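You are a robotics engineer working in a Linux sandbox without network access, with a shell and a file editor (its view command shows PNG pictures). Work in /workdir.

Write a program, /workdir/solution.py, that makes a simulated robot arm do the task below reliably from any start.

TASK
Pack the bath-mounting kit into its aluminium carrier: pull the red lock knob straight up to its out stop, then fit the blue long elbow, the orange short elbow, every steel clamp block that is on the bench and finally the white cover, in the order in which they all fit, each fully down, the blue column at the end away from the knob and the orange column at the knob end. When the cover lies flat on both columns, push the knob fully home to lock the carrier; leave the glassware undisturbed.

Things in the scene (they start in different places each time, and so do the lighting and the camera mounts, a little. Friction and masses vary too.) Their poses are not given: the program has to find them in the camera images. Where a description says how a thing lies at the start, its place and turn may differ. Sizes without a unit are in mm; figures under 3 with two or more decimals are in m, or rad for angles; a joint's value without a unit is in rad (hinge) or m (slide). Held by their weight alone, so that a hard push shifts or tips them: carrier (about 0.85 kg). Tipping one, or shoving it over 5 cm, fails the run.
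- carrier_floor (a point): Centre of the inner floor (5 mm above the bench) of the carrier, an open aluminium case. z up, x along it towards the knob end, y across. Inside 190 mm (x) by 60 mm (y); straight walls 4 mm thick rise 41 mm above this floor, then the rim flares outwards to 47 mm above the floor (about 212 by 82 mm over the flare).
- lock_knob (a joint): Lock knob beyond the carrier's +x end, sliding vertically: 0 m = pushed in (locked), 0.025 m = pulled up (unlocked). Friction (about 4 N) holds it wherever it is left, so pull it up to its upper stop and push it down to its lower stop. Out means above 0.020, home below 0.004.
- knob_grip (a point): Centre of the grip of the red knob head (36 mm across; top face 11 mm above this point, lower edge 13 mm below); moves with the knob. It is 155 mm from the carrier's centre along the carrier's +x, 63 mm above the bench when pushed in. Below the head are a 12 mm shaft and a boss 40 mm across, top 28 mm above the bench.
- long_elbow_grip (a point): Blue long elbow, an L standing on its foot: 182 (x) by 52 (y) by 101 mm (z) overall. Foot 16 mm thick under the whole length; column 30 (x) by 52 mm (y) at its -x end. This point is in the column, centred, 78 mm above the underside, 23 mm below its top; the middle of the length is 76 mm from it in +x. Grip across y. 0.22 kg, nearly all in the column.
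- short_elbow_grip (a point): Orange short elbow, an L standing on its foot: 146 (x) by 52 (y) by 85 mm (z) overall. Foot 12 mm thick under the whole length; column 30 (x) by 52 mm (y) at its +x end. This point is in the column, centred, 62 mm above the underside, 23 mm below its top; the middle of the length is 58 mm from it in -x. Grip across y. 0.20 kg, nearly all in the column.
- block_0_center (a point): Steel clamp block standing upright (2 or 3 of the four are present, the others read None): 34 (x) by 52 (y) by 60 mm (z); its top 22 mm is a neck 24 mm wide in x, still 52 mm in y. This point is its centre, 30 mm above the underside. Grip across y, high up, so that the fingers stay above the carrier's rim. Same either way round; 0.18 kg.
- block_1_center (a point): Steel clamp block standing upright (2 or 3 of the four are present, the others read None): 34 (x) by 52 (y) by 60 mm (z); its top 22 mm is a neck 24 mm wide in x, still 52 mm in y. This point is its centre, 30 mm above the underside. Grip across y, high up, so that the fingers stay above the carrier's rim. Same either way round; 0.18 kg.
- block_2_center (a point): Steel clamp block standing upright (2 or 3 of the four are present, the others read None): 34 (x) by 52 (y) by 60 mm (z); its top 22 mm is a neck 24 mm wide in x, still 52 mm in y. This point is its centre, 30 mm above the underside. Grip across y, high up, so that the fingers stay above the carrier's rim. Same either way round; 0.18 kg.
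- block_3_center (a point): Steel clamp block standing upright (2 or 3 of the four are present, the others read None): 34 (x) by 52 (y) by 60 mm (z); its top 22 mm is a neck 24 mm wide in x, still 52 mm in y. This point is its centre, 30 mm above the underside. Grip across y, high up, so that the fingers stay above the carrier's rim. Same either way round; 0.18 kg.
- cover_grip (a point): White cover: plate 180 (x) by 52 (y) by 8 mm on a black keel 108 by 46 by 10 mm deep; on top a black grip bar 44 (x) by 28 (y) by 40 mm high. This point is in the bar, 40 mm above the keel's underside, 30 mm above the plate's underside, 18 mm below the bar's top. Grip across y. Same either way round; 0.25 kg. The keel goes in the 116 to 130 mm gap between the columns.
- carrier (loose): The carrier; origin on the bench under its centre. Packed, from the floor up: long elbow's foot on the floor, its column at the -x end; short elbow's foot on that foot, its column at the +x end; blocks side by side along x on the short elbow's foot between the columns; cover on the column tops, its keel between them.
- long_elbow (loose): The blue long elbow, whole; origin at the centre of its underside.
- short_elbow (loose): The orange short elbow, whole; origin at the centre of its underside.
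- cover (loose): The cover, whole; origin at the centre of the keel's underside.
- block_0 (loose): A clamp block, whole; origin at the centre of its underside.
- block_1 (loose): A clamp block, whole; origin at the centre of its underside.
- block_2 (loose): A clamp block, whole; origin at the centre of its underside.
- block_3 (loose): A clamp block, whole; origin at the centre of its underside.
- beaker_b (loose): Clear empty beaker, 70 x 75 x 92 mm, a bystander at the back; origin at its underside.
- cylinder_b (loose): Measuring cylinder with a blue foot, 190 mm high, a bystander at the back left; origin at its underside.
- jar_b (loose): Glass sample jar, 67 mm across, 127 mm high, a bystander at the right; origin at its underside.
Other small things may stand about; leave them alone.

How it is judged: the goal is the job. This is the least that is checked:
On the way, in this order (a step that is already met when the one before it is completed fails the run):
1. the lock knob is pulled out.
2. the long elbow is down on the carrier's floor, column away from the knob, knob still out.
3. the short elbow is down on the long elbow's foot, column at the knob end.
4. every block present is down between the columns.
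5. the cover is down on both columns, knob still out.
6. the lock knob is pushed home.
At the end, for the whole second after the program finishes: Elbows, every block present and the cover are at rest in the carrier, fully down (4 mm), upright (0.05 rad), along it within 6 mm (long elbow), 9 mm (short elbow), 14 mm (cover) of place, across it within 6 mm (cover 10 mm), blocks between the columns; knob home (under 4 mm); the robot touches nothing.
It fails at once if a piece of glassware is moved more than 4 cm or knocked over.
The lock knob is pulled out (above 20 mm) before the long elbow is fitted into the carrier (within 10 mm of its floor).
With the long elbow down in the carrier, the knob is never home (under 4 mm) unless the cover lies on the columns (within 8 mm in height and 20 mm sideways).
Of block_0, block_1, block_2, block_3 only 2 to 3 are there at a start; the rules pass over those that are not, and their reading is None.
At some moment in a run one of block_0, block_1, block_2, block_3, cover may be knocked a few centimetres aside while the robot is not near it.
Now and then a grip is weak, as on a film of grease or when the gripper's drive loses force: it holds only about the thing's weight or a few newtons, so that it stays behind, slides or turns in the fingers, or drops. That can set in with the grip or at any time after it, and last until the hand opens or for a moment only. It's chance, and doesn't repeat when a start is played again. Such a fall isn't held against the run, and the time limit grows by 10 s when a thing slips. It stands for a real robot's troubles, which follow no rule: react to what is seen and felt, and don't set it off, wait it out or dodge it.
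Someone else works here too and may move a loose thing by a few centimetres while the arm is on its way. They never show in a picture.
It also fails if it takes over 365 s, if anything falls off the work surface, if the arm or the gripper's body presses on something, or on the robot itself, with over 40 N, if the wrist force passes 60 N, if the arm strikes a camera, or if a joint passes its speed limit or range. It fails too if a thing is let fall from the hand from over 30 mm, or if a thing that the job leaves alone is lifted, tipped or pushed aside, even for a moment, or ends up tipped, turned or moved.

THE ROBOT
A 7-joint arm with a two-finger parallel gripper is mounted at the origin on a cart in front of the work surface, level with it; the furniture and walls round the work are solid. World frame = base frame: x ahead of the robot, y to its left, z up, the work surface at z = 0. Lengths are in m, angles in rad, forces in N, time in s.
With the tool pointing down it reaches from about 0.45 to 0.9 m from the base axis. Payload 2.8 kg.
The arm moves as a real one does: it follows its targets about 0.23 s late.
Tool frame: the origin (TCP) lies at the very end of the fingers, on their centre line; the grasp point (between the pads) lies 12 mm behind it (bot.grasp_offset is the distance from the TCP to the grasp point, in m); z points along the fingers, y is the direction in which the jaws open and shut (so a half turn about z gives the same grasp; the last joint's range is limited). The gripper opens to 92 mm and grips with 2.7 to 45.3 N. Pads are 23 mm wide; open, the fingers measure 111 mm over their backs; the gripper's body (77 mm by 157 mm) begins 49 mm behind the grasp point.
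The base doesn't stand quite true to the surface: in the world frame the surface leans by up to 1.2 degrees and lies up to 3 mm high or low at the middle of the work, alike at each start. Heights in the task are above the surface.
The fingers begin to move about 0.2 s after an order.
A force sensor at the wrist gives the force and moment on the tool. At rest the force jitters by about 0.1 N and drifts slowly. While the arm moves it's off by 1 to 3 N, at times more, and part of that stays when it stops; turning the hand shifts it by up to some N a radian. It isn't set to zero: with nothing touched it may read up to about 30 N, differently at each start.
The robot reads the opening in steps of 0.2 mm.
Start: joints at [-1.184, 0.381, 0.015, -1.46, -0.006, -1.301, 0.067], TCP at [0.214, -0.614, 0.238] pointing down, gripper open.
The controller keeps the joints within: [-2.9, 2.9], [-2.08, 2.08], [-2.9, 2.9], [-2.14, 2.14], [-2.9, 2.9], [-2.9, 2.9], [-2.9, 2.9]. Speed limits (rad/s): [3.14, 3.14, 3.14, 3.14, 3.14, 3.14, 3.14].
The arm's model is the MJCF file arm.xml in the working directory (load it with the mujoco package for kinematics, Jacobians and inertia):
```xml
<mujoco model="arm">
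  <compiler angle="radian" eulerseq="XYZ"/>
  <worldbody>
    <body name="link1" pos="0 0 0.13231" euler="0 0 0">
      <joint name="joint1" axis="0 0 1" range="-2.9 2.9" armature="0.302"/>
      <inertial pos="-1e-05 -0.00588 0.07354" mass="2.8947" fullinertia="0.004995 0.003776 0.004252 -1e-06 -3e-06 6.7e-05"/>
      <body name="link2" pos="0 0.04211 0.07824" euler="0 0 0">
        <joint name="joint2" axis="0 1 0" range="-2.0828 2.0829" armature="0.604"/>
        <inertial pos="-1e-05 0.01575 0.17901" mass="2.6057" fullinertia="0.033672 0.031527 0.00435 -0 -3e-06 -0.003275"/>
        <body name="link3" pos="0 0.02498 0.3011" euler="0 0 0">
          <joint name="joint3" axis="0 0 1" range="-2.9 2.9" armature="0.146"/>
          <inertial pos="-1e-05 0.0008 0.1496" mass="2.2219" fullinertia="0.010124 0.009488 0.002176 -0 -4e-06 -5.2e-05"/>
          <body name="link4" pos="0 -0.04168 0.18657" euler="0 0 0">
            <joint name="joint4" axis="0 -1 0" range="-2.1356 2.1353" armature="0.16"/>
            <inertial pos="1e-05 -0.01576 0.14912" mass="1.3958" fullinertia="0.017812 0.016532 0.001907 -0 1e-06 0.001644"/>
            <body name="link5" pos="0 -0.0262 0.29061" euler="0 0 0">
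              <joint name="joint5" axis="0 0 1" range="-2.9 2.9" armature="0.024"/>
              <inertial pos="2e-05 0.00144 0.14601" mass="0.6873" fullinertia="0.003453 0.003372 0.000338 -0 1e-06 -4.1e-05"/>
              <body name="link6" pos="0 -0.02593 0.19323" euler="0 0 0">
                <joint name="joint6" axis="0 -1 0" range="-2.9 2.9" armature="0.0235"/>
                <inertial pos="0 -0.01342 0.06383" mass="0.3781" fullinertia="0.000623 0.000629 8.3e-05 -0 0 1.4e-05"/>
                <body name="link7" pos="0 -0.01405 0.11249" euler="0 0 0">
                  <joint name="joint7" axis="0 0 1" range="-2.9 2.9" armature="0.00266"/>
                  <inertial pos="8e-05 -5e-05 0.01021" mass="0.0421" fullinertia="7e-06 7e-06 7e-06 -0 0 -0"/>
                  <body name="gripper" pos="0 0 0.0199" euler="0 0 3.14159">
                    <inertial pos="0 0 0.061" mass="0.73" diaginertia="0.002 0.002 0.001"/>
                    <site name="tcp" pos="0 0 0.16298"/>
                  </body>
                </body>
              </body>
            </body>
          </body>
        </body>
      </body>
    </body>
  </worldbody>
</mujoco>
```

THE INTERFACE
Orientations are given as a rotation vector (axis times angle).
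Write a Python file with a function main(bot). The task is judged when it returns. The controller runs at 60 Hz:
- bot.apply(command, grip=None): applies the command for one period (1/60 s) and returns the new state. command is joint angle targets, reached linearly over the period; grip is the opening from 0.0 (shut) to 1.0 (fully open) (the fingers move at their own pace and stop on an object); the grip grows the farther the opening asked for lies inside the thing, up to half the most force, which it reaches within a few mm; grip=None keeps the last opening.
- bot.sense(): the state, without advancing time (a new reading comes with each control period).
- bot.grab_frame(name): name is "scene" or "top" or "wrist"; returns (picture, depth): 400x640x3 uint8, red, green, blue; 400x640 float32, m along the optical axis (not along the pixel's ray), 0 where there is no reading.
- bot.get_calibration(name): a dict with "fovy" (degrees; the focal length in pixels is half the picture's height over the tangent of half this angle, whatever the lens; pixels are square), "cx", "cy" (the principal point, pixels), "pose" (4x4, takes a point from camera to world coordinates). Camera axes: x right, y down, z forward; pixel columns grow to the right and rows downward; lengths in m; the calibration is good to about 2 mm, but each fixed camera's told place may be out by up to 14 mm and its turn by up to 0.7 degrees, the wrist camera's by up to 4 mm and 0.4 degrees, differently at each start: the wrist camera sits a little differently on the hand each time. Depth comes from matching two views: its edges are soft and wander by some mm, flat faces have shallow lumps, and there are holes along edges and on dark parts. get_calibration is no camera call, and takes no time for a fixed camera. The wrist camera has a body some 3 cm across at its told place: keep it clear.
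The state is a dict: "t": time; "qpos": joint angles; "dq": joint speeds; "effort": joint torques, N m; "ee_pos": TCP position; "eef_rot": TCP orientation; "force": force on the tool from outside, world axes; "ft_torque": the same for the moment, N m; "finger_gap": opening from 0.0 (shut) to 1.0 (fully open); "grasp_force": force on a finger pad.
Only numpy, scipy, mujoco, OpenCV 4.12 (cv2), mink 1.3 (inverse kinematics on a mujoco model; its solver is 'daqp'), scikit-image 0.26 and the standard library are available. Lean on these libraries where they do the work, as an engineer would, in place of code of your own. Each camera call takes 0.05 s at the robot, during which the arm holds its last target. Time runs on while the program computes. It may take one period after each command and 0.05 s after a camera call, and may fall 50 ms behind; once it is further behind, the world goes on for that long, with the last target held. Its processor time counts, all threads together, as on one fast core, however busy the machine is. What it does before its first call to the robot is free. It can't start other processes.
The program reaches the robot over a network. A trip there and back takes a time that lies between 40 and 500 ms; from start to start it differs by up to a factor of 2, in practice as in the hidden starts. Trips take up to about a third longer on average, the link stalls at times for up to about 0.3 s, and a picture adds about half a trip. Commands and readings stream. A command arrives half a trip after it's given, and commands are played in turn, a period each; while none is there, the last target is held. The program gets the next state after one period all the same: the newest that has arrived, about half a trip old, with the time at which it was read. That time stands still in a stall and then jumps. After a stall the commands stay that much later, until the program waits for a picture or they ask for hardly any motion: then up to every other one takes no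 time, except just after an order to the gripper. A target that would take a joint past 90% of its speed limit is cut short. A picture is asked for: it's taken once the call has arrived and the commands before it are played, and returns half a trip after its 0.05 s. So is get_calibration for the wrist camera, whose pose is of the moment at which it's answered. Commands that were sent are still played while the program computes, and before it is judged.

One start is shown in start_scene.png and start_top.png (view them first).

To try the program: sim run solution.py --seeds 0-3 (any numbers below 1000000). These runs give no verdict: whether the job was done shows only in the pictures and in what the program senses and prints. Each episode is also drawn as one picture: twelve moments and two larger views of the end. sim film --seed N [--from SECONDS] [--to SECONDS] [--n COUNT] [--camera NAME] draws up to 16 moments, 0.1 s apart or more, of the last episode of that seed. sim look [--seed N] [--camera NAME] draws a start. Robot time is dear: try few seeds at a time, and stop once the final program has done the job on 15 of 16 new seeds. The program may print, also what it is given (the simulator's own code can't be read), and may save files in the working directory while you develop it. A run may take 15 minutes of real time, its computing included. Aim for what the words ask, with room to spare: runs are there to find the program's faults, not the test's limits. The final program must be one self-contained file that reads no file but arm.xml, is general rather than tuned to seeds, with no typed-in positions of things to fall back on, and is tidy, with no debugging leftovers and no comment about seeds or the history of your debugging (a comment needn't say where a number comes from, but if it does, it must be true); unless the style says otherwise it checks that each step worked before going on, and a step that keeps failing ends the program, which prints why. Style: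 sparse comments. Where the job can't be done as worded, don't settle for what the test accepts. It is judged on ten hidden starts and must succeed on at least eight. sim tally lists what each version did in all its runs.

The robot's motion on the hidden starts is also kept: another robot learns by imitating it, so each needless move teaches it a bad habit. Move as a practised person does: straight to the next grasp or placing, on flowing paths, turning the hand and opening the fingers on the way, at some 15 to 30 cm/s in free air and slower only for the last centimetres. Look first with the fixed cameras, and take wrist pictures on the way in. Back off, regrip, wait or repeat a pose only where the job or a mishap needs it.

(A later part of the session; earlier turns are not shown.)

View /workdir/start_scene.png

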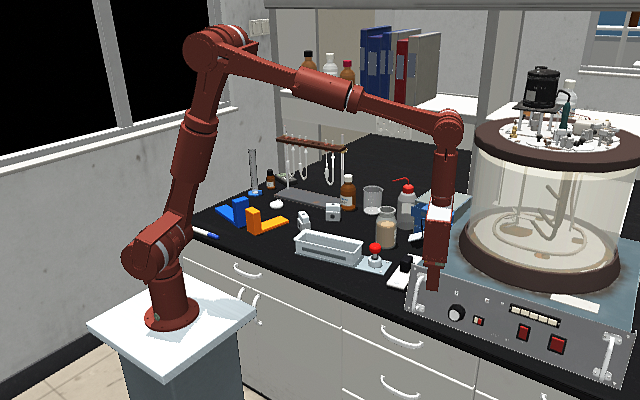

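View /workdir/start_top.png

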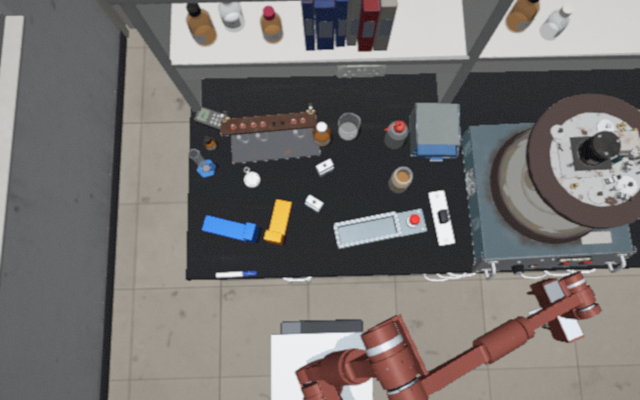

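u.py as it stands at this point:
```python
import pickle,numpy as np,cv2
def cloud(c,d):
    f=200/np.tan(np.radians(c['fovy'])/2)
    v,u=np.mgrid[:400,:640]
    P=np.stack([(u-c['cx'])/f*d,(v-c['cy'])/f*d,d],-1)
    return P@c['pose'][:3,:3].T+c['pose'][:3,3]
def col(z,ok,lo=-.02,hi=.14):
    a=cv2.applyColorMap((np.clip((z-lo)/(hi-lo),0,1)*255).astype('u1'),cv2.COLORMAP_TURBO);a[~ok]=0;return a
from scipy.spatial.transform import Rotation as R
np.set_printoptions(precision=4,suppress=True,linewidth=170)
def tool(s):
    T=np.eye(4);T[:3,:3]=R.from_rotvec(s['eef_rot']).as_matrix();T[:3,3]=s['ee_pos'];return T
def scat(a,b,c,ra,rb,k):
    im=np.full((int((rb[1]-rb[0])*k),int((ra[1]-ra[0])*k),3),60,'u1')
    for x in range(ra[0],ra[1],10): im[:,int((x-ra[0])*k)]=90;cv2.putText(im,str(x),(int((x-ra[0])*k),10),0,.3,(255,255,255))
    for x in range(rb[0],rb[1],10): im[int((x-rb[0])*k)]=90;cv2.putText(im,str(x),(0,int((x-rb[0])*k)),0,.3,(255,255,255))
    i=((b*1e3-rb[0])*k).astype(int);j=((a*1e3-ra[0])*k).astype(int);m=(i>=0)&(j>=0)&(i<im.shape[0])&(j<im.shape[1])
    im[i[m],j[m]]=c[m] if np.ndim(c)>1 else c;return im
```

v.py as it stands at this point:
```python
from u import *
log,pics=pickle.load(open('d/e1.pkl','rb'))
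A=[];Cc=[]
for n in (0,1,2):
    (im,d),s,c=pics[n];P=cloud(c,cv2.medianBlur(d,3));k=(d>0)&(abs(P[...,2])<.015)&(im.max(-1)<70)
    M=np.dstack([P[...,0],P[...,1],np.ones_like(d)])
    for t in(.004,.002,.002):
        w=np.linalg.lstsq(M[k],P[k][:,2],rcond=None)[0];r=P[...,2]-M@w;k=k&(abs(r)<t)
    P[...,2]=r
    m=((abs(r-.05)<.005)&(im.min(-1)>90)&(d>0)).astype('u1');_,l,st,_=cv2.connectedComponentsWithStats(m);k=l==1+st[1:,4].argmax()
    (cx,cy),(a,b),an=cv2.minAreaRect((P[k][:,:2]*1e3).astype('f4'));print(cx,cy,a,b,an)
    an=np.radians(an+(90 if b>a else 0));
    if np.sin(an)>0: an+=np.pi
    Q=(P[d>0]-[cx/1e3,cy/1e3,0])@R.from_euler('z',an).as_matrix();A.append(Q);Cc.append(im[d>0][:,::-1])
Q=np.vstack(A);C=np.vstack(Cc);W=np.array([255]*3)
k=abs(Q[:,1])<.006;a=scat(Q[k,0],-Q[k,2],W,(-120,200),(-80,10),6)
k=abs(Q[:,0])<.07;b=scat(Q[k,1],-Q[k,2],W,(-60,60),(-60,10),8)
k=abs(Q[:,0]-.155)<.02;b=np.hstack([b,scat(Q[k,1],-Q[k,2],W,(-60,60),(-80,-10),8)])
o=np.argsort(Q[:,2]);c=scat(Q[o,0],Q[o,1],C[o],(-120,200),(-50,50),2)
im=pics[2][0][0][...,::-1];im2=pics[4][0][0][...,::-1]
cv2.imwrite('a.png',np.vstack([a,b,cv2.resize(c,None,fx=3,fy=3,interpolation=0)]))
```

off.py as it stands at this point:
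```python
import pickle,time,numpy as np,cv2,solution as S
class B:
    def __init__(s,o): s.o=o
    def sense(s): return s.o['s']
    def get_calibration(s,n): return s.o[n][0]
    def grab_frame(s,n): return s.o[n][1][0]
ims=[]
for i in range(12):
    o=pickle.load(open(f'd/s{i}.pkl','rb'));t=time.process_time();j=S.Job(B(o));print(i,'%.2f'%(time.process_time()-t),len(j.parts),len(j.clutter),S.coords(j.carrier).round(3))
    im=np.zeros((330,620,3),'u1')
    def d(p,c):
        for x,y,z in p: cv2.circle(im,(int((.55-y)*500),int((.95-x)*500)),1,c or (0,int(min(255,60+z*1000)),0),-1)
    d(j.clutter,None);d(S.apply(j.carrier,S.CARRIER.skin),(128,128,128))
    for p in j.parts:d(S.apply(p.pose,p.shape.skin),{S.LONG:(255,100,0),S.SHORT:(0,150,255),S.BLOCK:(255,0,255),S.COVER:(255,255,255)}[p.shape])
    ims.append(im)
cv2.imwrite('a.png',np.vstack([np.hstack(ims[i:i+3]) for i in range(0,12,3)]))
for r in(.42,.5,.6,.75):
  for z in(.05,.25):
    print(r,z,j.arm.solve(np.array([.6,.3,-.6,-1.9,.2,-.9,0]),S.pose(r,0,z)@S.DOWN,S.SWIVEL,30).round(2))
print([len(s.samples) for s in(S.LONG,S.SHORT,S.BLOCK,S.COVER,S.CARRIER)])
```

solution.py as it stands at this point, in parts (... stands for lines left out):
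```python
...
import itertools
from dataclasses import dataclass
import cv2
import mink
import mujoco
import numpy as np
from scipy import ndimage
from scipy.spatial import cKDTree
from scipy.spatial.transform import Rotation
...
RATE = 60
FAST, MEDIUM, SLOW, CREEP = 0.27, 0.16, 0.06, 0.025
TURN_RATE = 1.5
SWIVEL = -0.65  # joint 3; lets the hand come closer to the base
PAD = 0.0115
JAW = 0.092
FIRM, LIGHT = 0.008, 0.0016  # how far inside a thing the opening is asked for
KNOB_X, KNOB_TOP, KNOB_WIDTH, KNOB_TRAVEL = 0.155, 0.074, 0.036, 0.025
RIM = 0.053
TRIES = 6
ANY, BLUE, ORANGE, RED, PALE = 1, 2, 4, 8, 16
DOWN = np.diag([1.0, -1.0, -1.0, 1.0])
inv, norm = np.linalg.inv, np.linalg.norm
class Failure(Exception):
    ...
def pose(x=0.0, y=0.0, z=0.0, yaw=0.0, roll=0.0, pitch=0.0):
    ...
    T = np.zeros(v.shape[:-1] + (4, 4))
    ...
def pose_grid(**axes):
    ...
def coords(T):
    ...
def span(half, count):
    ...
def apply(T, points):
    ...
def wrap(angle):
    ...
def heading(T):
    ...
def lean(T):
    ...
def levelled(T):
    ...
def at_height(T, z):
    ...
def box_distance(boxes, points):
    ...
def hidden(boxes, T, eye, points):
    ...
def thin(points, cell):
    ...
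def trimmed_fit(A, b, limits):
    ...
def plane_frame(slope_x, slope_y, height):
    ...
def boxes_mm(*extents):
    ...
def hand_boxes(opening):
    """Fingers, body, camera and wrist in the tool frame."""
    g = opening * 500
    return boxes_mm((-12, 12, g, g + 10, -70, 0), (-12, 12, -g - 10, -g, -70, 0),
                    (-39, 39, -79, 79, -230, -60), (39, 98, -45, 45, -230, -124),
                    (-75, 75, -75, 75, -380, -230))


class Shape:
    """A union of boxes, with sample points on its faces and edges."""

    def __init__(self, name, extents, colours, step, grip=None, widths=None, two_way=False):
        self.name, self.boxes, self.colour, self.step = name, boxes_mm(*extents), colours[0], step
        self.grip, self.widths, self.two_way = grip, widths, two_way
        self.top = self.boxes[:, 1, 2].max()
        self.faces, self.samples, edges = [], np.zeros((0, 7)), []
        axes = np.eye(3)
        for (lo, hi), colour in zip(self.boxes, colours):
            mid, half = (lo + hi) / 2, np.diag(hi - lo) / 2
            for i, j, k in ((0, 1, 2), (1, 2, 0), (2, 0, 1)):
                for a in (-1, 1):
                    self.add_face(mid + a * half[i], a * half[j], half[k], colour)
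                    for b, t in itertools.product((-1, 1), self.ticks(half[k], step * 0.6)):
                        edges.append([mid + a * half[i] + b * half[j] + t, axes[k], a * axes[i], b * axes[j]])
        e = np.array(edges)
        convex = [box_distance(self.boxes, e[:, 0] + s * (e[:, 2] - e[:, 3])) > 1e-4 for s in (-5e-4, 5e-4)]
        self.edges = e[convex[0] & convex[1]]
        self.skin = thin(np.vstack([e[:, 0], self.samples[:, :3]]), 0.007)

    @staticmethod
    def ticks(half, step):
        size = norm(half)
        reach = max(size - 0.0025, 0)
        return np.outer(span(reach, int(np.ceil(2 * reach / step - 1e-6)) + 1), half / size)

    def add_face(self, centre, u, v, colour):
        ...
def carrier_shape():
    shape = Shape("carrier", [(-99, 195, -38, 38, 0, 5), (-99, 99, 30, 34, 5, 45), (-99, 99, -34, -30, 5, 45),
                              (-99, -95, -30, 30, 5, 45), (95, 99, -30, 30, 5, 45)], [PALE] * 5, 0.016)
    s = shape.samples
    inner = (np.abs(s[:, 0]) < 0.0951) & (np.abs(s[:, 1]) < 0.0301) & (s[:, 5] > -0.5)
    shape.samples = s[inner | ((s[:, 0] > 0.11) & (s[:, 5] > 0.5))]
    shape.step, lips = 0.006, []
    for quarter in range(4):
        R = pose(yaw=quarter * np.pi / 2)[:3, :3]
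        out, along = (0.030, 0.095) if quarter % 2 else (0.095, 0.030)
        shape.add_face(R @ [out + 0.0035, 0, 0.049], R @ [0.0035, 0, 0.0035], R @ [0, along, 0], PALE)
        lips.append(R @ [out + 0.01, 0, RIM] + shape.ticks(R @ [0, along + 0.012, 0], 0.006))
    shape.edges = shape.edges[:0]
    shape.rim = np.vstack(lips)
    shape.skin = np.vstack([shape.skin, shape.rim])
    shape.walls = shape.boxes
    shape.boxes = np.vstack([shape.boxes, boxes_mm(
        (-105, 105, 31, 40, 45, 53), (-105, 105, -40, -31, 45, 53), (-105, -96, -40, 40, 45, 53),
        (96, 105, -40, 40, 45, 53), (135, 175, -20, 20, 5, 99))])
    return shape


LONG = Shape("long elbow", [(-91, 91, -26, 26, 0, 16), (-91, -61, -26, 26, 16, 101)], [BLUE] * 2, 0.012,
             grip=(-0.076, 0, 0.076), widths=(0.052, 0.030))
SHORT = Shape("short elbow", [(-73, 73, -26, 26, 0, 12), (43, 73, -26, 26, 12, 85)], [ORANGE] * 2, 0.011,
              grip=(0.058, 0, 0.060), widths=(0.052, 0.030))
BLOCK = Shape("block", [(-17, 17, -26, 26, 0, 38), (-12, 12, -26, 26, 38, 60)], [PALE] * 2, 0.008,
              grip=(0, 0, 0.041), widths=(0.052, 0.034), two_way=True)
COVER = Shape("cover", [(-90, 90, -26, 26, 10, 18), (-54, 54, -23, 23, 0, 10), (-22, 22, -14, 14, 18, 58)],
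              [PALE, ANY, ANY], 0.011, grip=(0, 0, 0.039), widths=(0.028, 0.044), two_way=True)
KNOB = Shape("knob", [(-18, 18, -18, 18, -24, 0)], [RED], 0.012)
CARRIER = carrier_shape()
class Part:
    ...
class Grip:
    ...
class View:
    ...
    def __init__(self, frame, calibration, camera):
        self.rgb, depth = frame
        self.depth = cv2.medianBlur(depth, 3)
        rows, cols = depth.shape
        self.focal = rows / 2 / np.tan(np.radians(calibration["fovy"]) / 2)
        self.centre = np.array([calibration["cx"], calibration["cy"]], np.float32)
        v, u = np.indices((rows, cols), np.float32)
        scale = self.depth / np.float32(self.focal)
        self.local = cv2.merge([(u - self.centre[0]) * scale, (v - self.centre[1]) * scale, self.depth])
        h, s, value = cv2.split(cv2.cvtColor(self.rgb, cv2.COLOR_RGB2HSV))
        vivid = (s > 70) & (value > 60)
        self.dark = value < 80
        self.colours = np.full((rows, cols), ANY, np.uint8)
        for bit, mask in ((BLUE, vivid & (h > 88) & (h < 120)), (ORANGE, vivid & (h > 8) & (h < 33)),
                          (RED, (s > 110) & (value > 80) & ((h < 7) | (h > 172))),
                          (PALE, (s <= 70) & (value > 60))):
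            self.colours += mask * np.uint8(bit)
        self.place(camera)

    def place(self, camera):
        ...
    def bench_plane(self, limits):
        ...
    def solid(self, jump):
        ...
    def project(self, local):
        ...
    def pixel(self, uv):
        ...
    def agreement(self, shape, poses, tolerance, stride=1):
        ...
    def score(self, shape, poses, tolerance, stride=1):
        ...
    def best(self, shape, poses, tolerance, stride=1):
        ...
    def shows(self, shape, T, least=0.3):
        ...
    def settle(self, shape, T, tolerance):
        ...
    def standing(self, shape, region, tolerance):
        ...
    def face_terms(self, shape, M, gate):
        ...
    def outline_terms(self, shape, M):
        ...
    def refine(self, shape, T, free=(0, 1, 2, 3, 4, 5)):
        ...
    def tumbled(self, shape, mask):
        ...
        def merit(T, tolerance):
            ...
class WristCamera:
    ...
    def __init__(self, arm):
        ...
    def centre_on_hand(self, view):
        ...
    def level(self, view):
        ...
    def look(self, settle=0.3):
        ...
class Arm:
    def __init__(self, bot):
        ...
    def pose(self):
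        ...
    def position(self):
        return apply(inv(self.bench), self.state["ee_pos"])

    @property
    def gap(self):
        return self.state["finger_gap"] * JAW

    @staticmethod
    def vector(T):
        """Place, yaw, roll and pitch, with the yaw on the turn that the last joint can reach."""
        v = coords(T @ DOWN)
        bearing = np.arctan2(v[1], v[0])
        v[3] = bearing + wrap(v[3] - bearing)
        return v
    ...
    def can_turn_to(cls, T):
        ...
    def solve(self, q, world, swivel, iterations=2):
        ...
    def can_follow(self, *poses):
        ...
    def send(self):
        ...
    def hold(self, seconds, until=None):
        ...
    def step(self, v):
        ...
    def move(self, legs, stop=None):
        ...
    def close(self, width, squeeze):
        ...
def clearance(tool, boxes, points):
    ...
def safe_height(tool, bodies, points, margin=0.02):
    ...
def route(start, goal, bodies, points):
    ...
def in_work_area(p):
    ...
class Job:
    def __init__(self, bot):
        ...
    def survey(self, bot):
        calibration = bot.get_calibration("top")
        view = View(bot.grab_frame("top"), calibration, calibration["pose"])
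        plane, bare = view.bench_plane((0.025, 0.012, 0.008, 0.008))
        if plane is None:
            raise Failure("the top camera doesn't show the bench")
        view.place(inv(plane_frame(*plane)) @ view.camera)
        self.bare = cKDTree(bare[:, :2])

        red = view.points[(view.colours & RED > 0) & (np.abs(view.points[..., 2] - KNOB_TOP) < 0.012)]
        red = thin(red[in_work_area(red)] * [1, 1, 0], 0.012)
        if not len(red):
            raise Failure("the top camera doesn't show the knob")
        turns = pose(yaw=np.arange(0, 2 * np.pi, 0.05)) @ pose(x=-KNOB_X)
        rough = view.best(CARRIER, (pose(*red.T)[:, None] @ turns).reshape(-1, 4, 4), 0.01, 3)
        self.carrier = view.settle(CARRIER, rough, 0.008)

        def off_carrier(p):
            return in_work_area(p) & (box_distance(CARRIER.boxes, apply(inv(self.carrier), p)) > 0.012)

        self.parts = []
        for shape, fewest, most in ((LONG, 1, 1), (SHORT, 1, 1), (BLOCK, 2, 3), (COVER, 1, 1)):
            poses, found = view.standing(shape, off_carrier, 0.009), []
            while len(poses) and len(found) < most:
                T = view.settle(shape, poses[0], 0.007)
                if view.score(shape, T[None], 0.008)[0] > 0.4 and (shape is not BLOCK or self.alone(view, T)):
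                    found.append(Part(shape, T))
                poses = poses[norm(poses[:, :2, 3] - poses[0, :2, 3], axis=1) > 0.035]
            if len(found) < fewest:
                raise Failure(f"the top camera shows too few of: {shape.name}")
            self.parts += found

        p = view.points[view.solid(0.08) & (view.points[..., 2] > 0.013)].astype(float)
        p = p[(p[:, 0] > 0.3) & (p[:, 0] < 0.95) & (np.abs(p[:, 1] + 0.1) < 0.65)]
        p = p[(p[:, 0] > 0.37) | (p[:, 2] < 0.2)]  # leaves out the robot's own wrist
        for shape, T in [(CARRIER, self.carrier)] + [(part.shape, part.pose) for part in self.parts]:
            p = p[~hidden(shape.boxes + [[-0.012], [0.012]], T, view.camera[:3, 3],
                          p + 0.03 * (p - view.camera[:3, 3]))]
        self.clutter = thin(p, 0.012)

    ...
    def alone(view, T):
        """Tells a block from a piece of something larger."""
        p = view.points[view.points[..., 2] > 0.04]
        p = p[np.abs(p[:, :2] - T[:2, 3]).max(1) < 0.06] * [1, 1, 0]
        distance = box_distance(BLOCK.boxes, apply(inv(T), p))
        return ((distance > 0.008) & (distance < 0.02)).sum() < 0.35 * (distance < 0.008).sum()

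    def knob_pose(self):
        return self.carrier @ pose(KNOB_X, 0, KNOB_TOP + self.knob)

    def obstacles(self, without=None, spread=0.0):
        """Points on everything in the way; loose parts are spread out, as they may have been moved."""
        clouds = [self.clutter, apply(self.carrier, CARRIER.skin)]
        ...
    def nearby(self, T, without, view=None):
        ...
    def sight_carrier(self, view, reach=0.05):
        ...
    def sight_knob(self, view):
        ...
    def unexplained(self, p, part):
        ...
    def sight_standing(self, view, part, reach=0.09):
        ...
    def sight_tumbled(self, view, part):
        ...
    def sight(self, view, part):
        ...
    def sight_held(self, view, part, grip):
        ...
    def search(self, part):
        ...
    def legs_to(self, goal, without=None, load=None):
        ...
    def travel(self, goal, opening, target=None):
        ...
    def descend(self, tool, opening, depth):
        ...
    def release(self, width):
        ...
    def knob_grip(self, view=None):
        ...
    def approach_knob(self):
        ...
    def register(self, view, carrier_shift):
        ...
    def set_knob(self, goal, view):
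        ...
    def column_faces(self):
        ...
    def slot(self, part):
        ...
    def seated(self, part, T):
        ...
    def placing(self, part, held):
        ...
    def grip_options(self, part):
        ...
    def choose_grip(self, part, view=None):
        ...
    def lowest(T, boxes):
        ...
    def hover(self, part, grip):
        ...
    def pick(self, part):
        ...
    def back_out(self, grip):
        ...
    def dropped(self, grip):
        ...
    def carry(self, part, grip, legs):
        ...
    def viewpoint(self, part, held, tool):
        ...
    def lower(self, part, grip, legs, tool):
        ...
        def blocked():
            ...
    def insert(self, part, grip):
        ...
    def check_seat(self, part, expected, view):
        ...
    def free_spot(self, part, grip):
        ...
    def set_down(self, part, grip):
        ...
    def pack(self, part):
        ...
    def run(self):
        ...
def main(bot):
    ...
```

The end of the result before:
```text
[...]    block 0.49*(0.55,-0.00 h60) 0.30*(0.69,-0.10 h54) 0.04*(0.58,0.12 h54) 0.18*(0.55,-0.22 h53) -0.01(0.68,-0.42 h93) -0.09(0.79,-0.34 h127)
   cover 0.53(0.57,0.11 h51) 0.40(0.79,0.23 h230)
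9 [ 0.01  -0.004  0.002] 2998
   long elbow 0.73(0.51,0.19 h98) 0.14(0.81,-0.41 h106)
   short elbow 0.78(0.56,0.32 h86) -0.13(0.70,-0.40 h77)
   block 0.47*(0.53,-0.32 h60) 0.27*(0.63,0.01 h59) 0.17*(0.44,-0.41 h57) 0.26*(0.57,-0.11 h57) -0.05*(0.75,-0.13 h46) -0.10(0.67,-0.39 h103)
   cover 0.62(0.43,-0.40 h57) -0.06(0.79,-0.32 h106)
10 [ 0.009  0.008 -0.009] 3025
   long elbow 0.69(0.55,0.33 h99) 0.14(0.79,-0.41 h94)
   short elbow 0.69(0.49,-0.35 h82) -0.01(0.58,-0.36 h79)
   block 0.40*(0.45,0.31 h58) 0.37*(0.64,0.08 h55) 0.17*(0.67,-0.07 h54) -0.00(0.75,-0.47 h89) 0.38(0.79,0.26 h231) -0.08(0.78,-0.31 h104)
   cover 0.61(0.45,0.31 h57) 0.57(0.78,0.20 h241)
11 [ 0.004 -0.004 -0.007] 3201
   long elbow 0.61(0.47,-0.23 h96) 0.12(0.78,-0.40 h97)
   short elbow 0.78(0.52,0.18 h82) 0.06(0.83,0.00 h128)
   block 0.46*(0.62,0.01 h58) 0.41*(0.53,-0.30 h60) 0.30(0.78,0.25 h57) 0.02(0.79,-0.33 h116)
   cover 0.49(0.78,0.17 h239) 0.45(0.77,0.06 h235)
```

```bash
cd /workdir; cat > v.py <<'E'
from u import *
import solution as S
rows=[]
for i in(1,10,11):
    o=pickle.load(open(f'd/s{i}.pkl','rb'));c=o['top'][0]
    v=S.View(o['top'][1][0],c,c['pose']);pl,b=v.bench_plane((0.025, 0.012, 0.008, 0.008));v.place(S.inv(S.plane_frame(*pl))@v.camera)
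    sl=np.s_[150:270,180:480];up=lambda a,m=0:cv2.resize(a[sl],None,fx=6,fy=6,interpolation=m)
    im=up(v.rgb[...,::-1]).copy()
    for m,cc in((up(v.points[...,2],1)>.045,(0,0,255)),(up(v.points[...,2],1)>.011,(0,255,0))):
        cv2.drawContours(im,cv2.findContours(m.astype('u1'),1,1)[0],-1,cc)
    rows.append(im)
cv2.imwrite('a.png',np.vstack(rows[::2]))
E
python v.py
```

View /workdir/a.png

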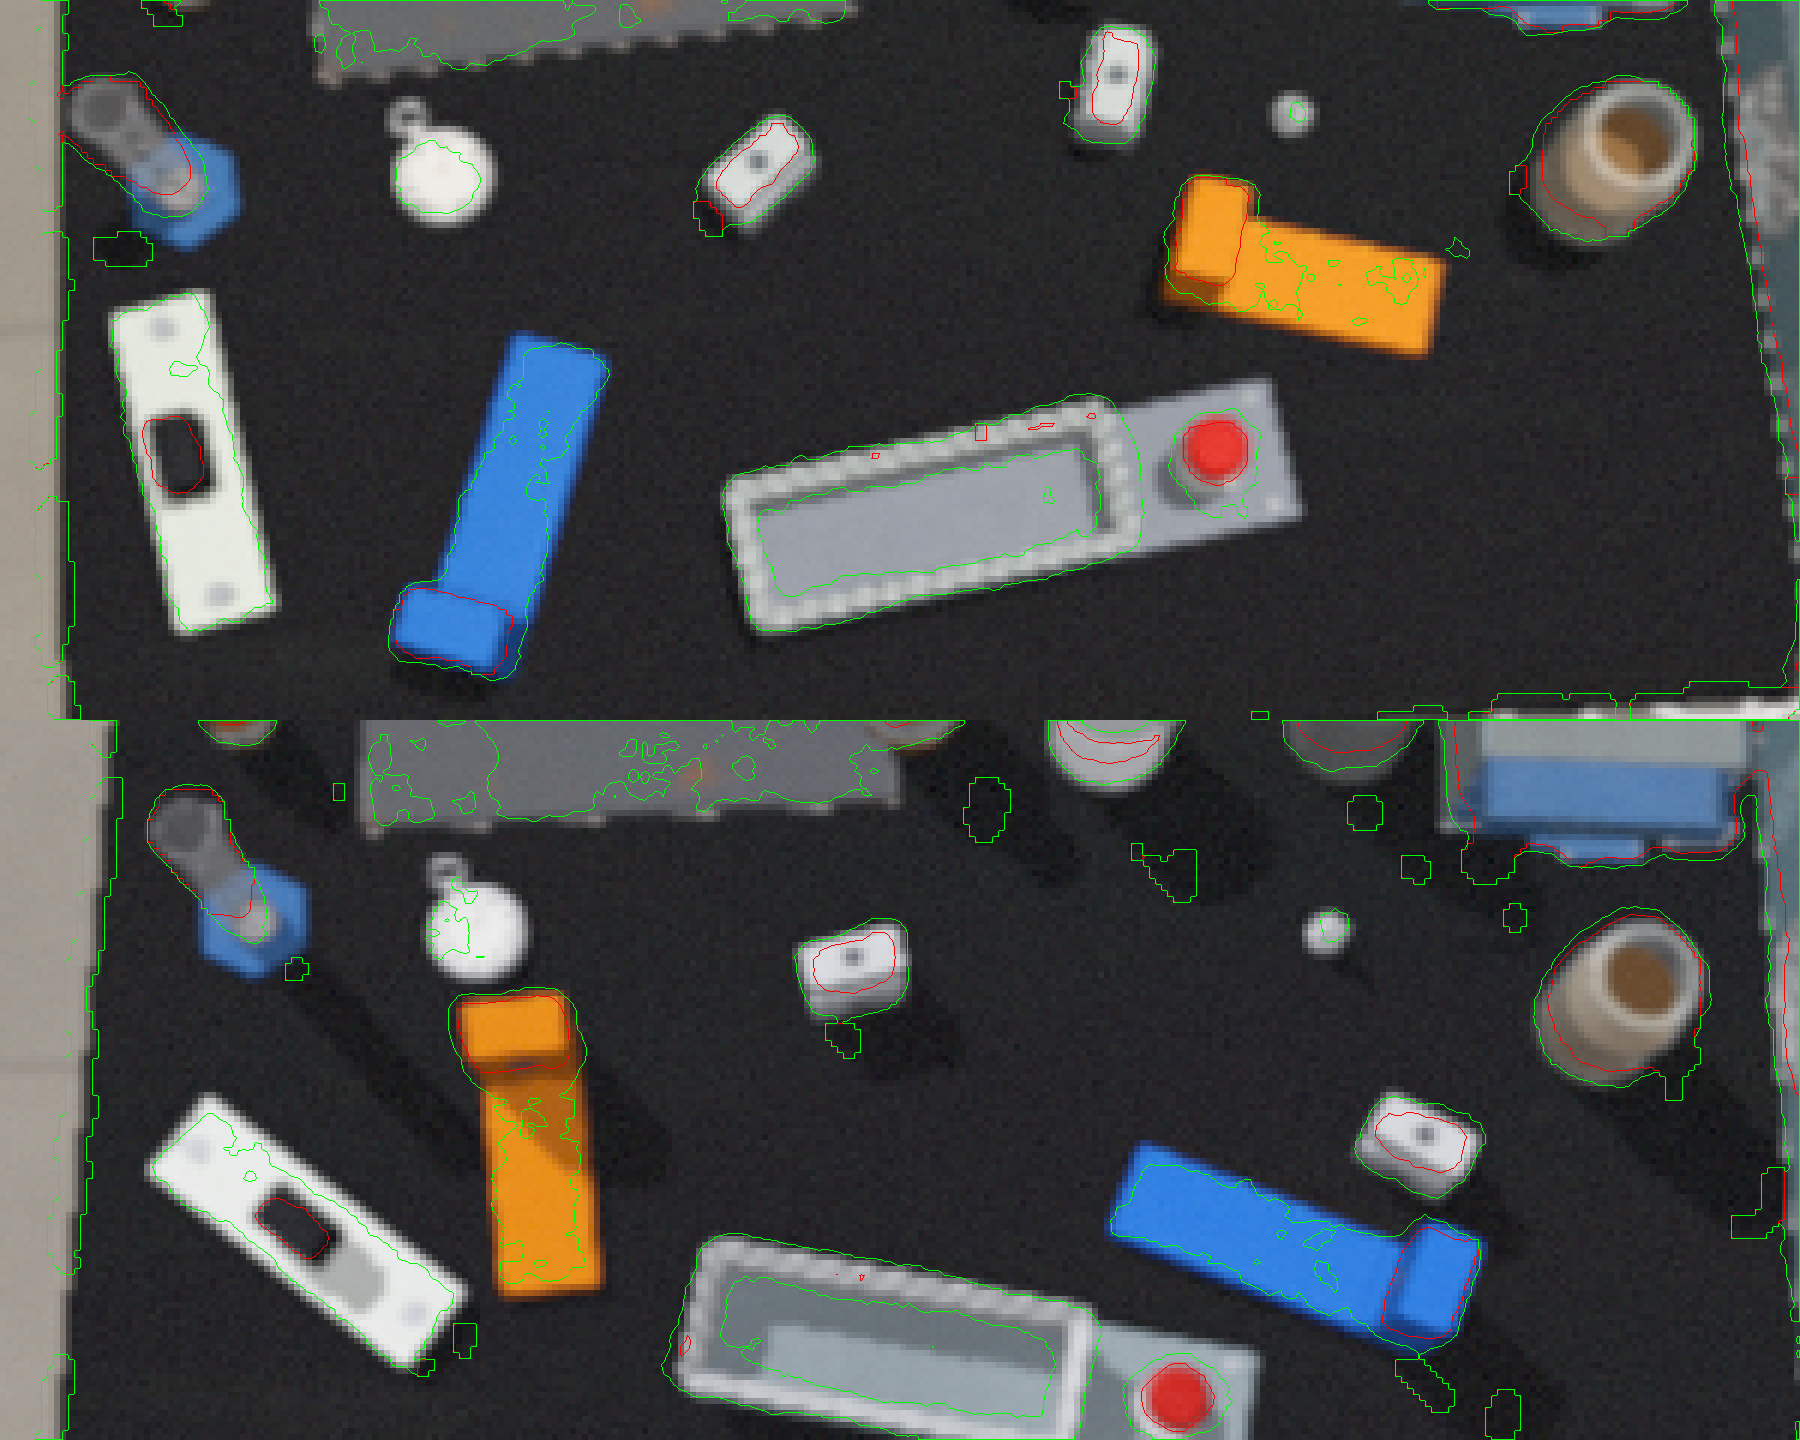

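```bash
cd /workdir; cat > ed.py <<'E'
def rep(a,b,f='solution.py'):
    s=open(f).read(); assert s.count(a)==1,(s.count(a),a); open(f,'w').write(s.replace(a,b))
def between(a,z,b,f='solution.py'):
    s=open(f).read(); assert s.count(a)==1,(s.count(a),a); i=s.index(a); j=s.index(z,i); open(f,'w').write(s[:i]+b+s[j:])
E
python - <<'E'
from ed import *
between("        rough = view.best(CARRIER","        p = view.points[view.solid(0.08)",'''        rough = view.best(CARRIER, (pose(*red.T)[:, None] @ turns).reshape(-1, 4, 4), 0.015, 3)
        self.carrier = view.settle(CARRIER, rough, 0.014)

        peaks, self.parts = self.peaks(view), []
        for shape, fewest, most in ((LONG, 1, 1), (SHORT, 1, 1), (BLOCK, 2, 3), (COVER, 1, 1)):
            found = []
            for peak, dark in peaks:
                if abs(peak[2] - shape.top) < 0.014 and dark == (shape is COVER):
                    poses = view.standing(shape, lambda p: norm(p[:, :2] - peak[:2], axis=1) < 0.012, 0.016)
                    found += [view.settle(shape, T, 0.014) for T in poses[:1]]
            found = sorted(((view.score(shape, T[None], 0.016)[0], T) for T in found), key=lambda f: -f[0])
            found = [Part(shape, T) for score, T in found[:most] if score > 0.3]
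            if len(found) < fewest:
                raise Failure(f"the top camera shows too few of: {shape.name}")
            self.parts += found

''')
between("    @staticmethod\n    def alone","    def knob_pose",'''    def peaks(self, view):
        """The top of each small raised thing beside the carrier, and whether it is dark."""
        peaks = []
        for level in (0.036, 0.066):
            raised = (view.depth > 0) & (view.points[..., 2] > level)
            raised[raised] = box_distance(CARRIER.boxes, apply(inv(self.carrier), view.points[raised])) > 0.008
            count, labels, stats, _ = cv2.connectedComponentsWithStats(raised.astype(np.uint8), connectivity=4)
            for i in range(1, count):
                if 35 < stats[i, cv2.CC_STAT_AREA] < 450:
                    p, dark = view.points[labels == i], view.dark[labels == i]
                    high = p[:, 2] > np.median(p[:, 2])
                    if in_work_area(p).all():
                        peaks.append((p[high].mean(0), dark[high].mean() > 0.5))
        return peaks

''')
rep("        self.dark = value < 80","        self.dark = value < 90")
rep("    shape.walls = shape.boxes\n","")
rep("(np.abs(view.points[..., 2] - KNOB_TOP) < 0.012)","(np.abs(view.points[..., 2] - KNOB_TOP) < 0.016)")
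rep("    im=np.zeros((330","""    c=o['top'][0];v=S.View(o['top'][1][0],c,c['pose']);pl,b=v.bench_plane((0.025, 0.012, 0.008, 0.008));v.place(S.inv(S.plane_frame(*pl))@v.camera)
    print('    ',[round(float(v.score(p.shape,p.pose[None],.016)[0]),2) for p in j.parts],[int(p[2]*1e3) for p,_ in j.peaks(v)])
    im=np.zeros((330""",'off.py')
E
OMP_NUM_THREADS=1 OPENBLAS_NUM_THREADS=1 python off.py
```

View /workdir/a.png

```text
0 0.51 5 7108 [ 0.563 -0.143  0.    -1.738  0.     0.   ]
     [0.87, 0.87, 0.89, 0.71, 0.86] [54, 56, 83, 97, 55, 157, 103, 84, 98]
1 0.47 5 7485 [ 0.439 -0.021  0.    -1.43   0.     0.   ]
     [0.83, 0.84, 0.75, 0.63, 0.89] [54, 159, 102, 55, 81, 55, 99, 162, 105, 83, 99]
2 0.45 6 6853 [ 0.565 -0.116  0.    -1.712  0.     0.   ]
     [0.93, 0.89, 0.82, 0.77, 0.7, 0.89] [157, 58, 100, 57, 59, 79, 101, 54, 160, 102, 80, 103]
Traceback (most recent call last):
  File "/workdir/off.py", line 9, in <module>
    o=pickle.load(open(f'd/s{i}.pkl','rb'));t=time.process_time();j=S.Job(B(o));print(i,'%.2f'%(time.process_time()-t),len(j.parts),len(j.clutter),S.coords(j.carrier).round(3))
                                                                    ~~~~~^^^^^^
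  File "/workdir/solution.py", line 607, in __init__
    self.survey(bot)
    ~~~~~~~~~~~^^^^^
  File "/workdir/solution.py", line 640, in survey
    raise Failure(f"the top camera shows too few of: {shape.name}")
solution.Failure: the top camera shows too few of: cover
```

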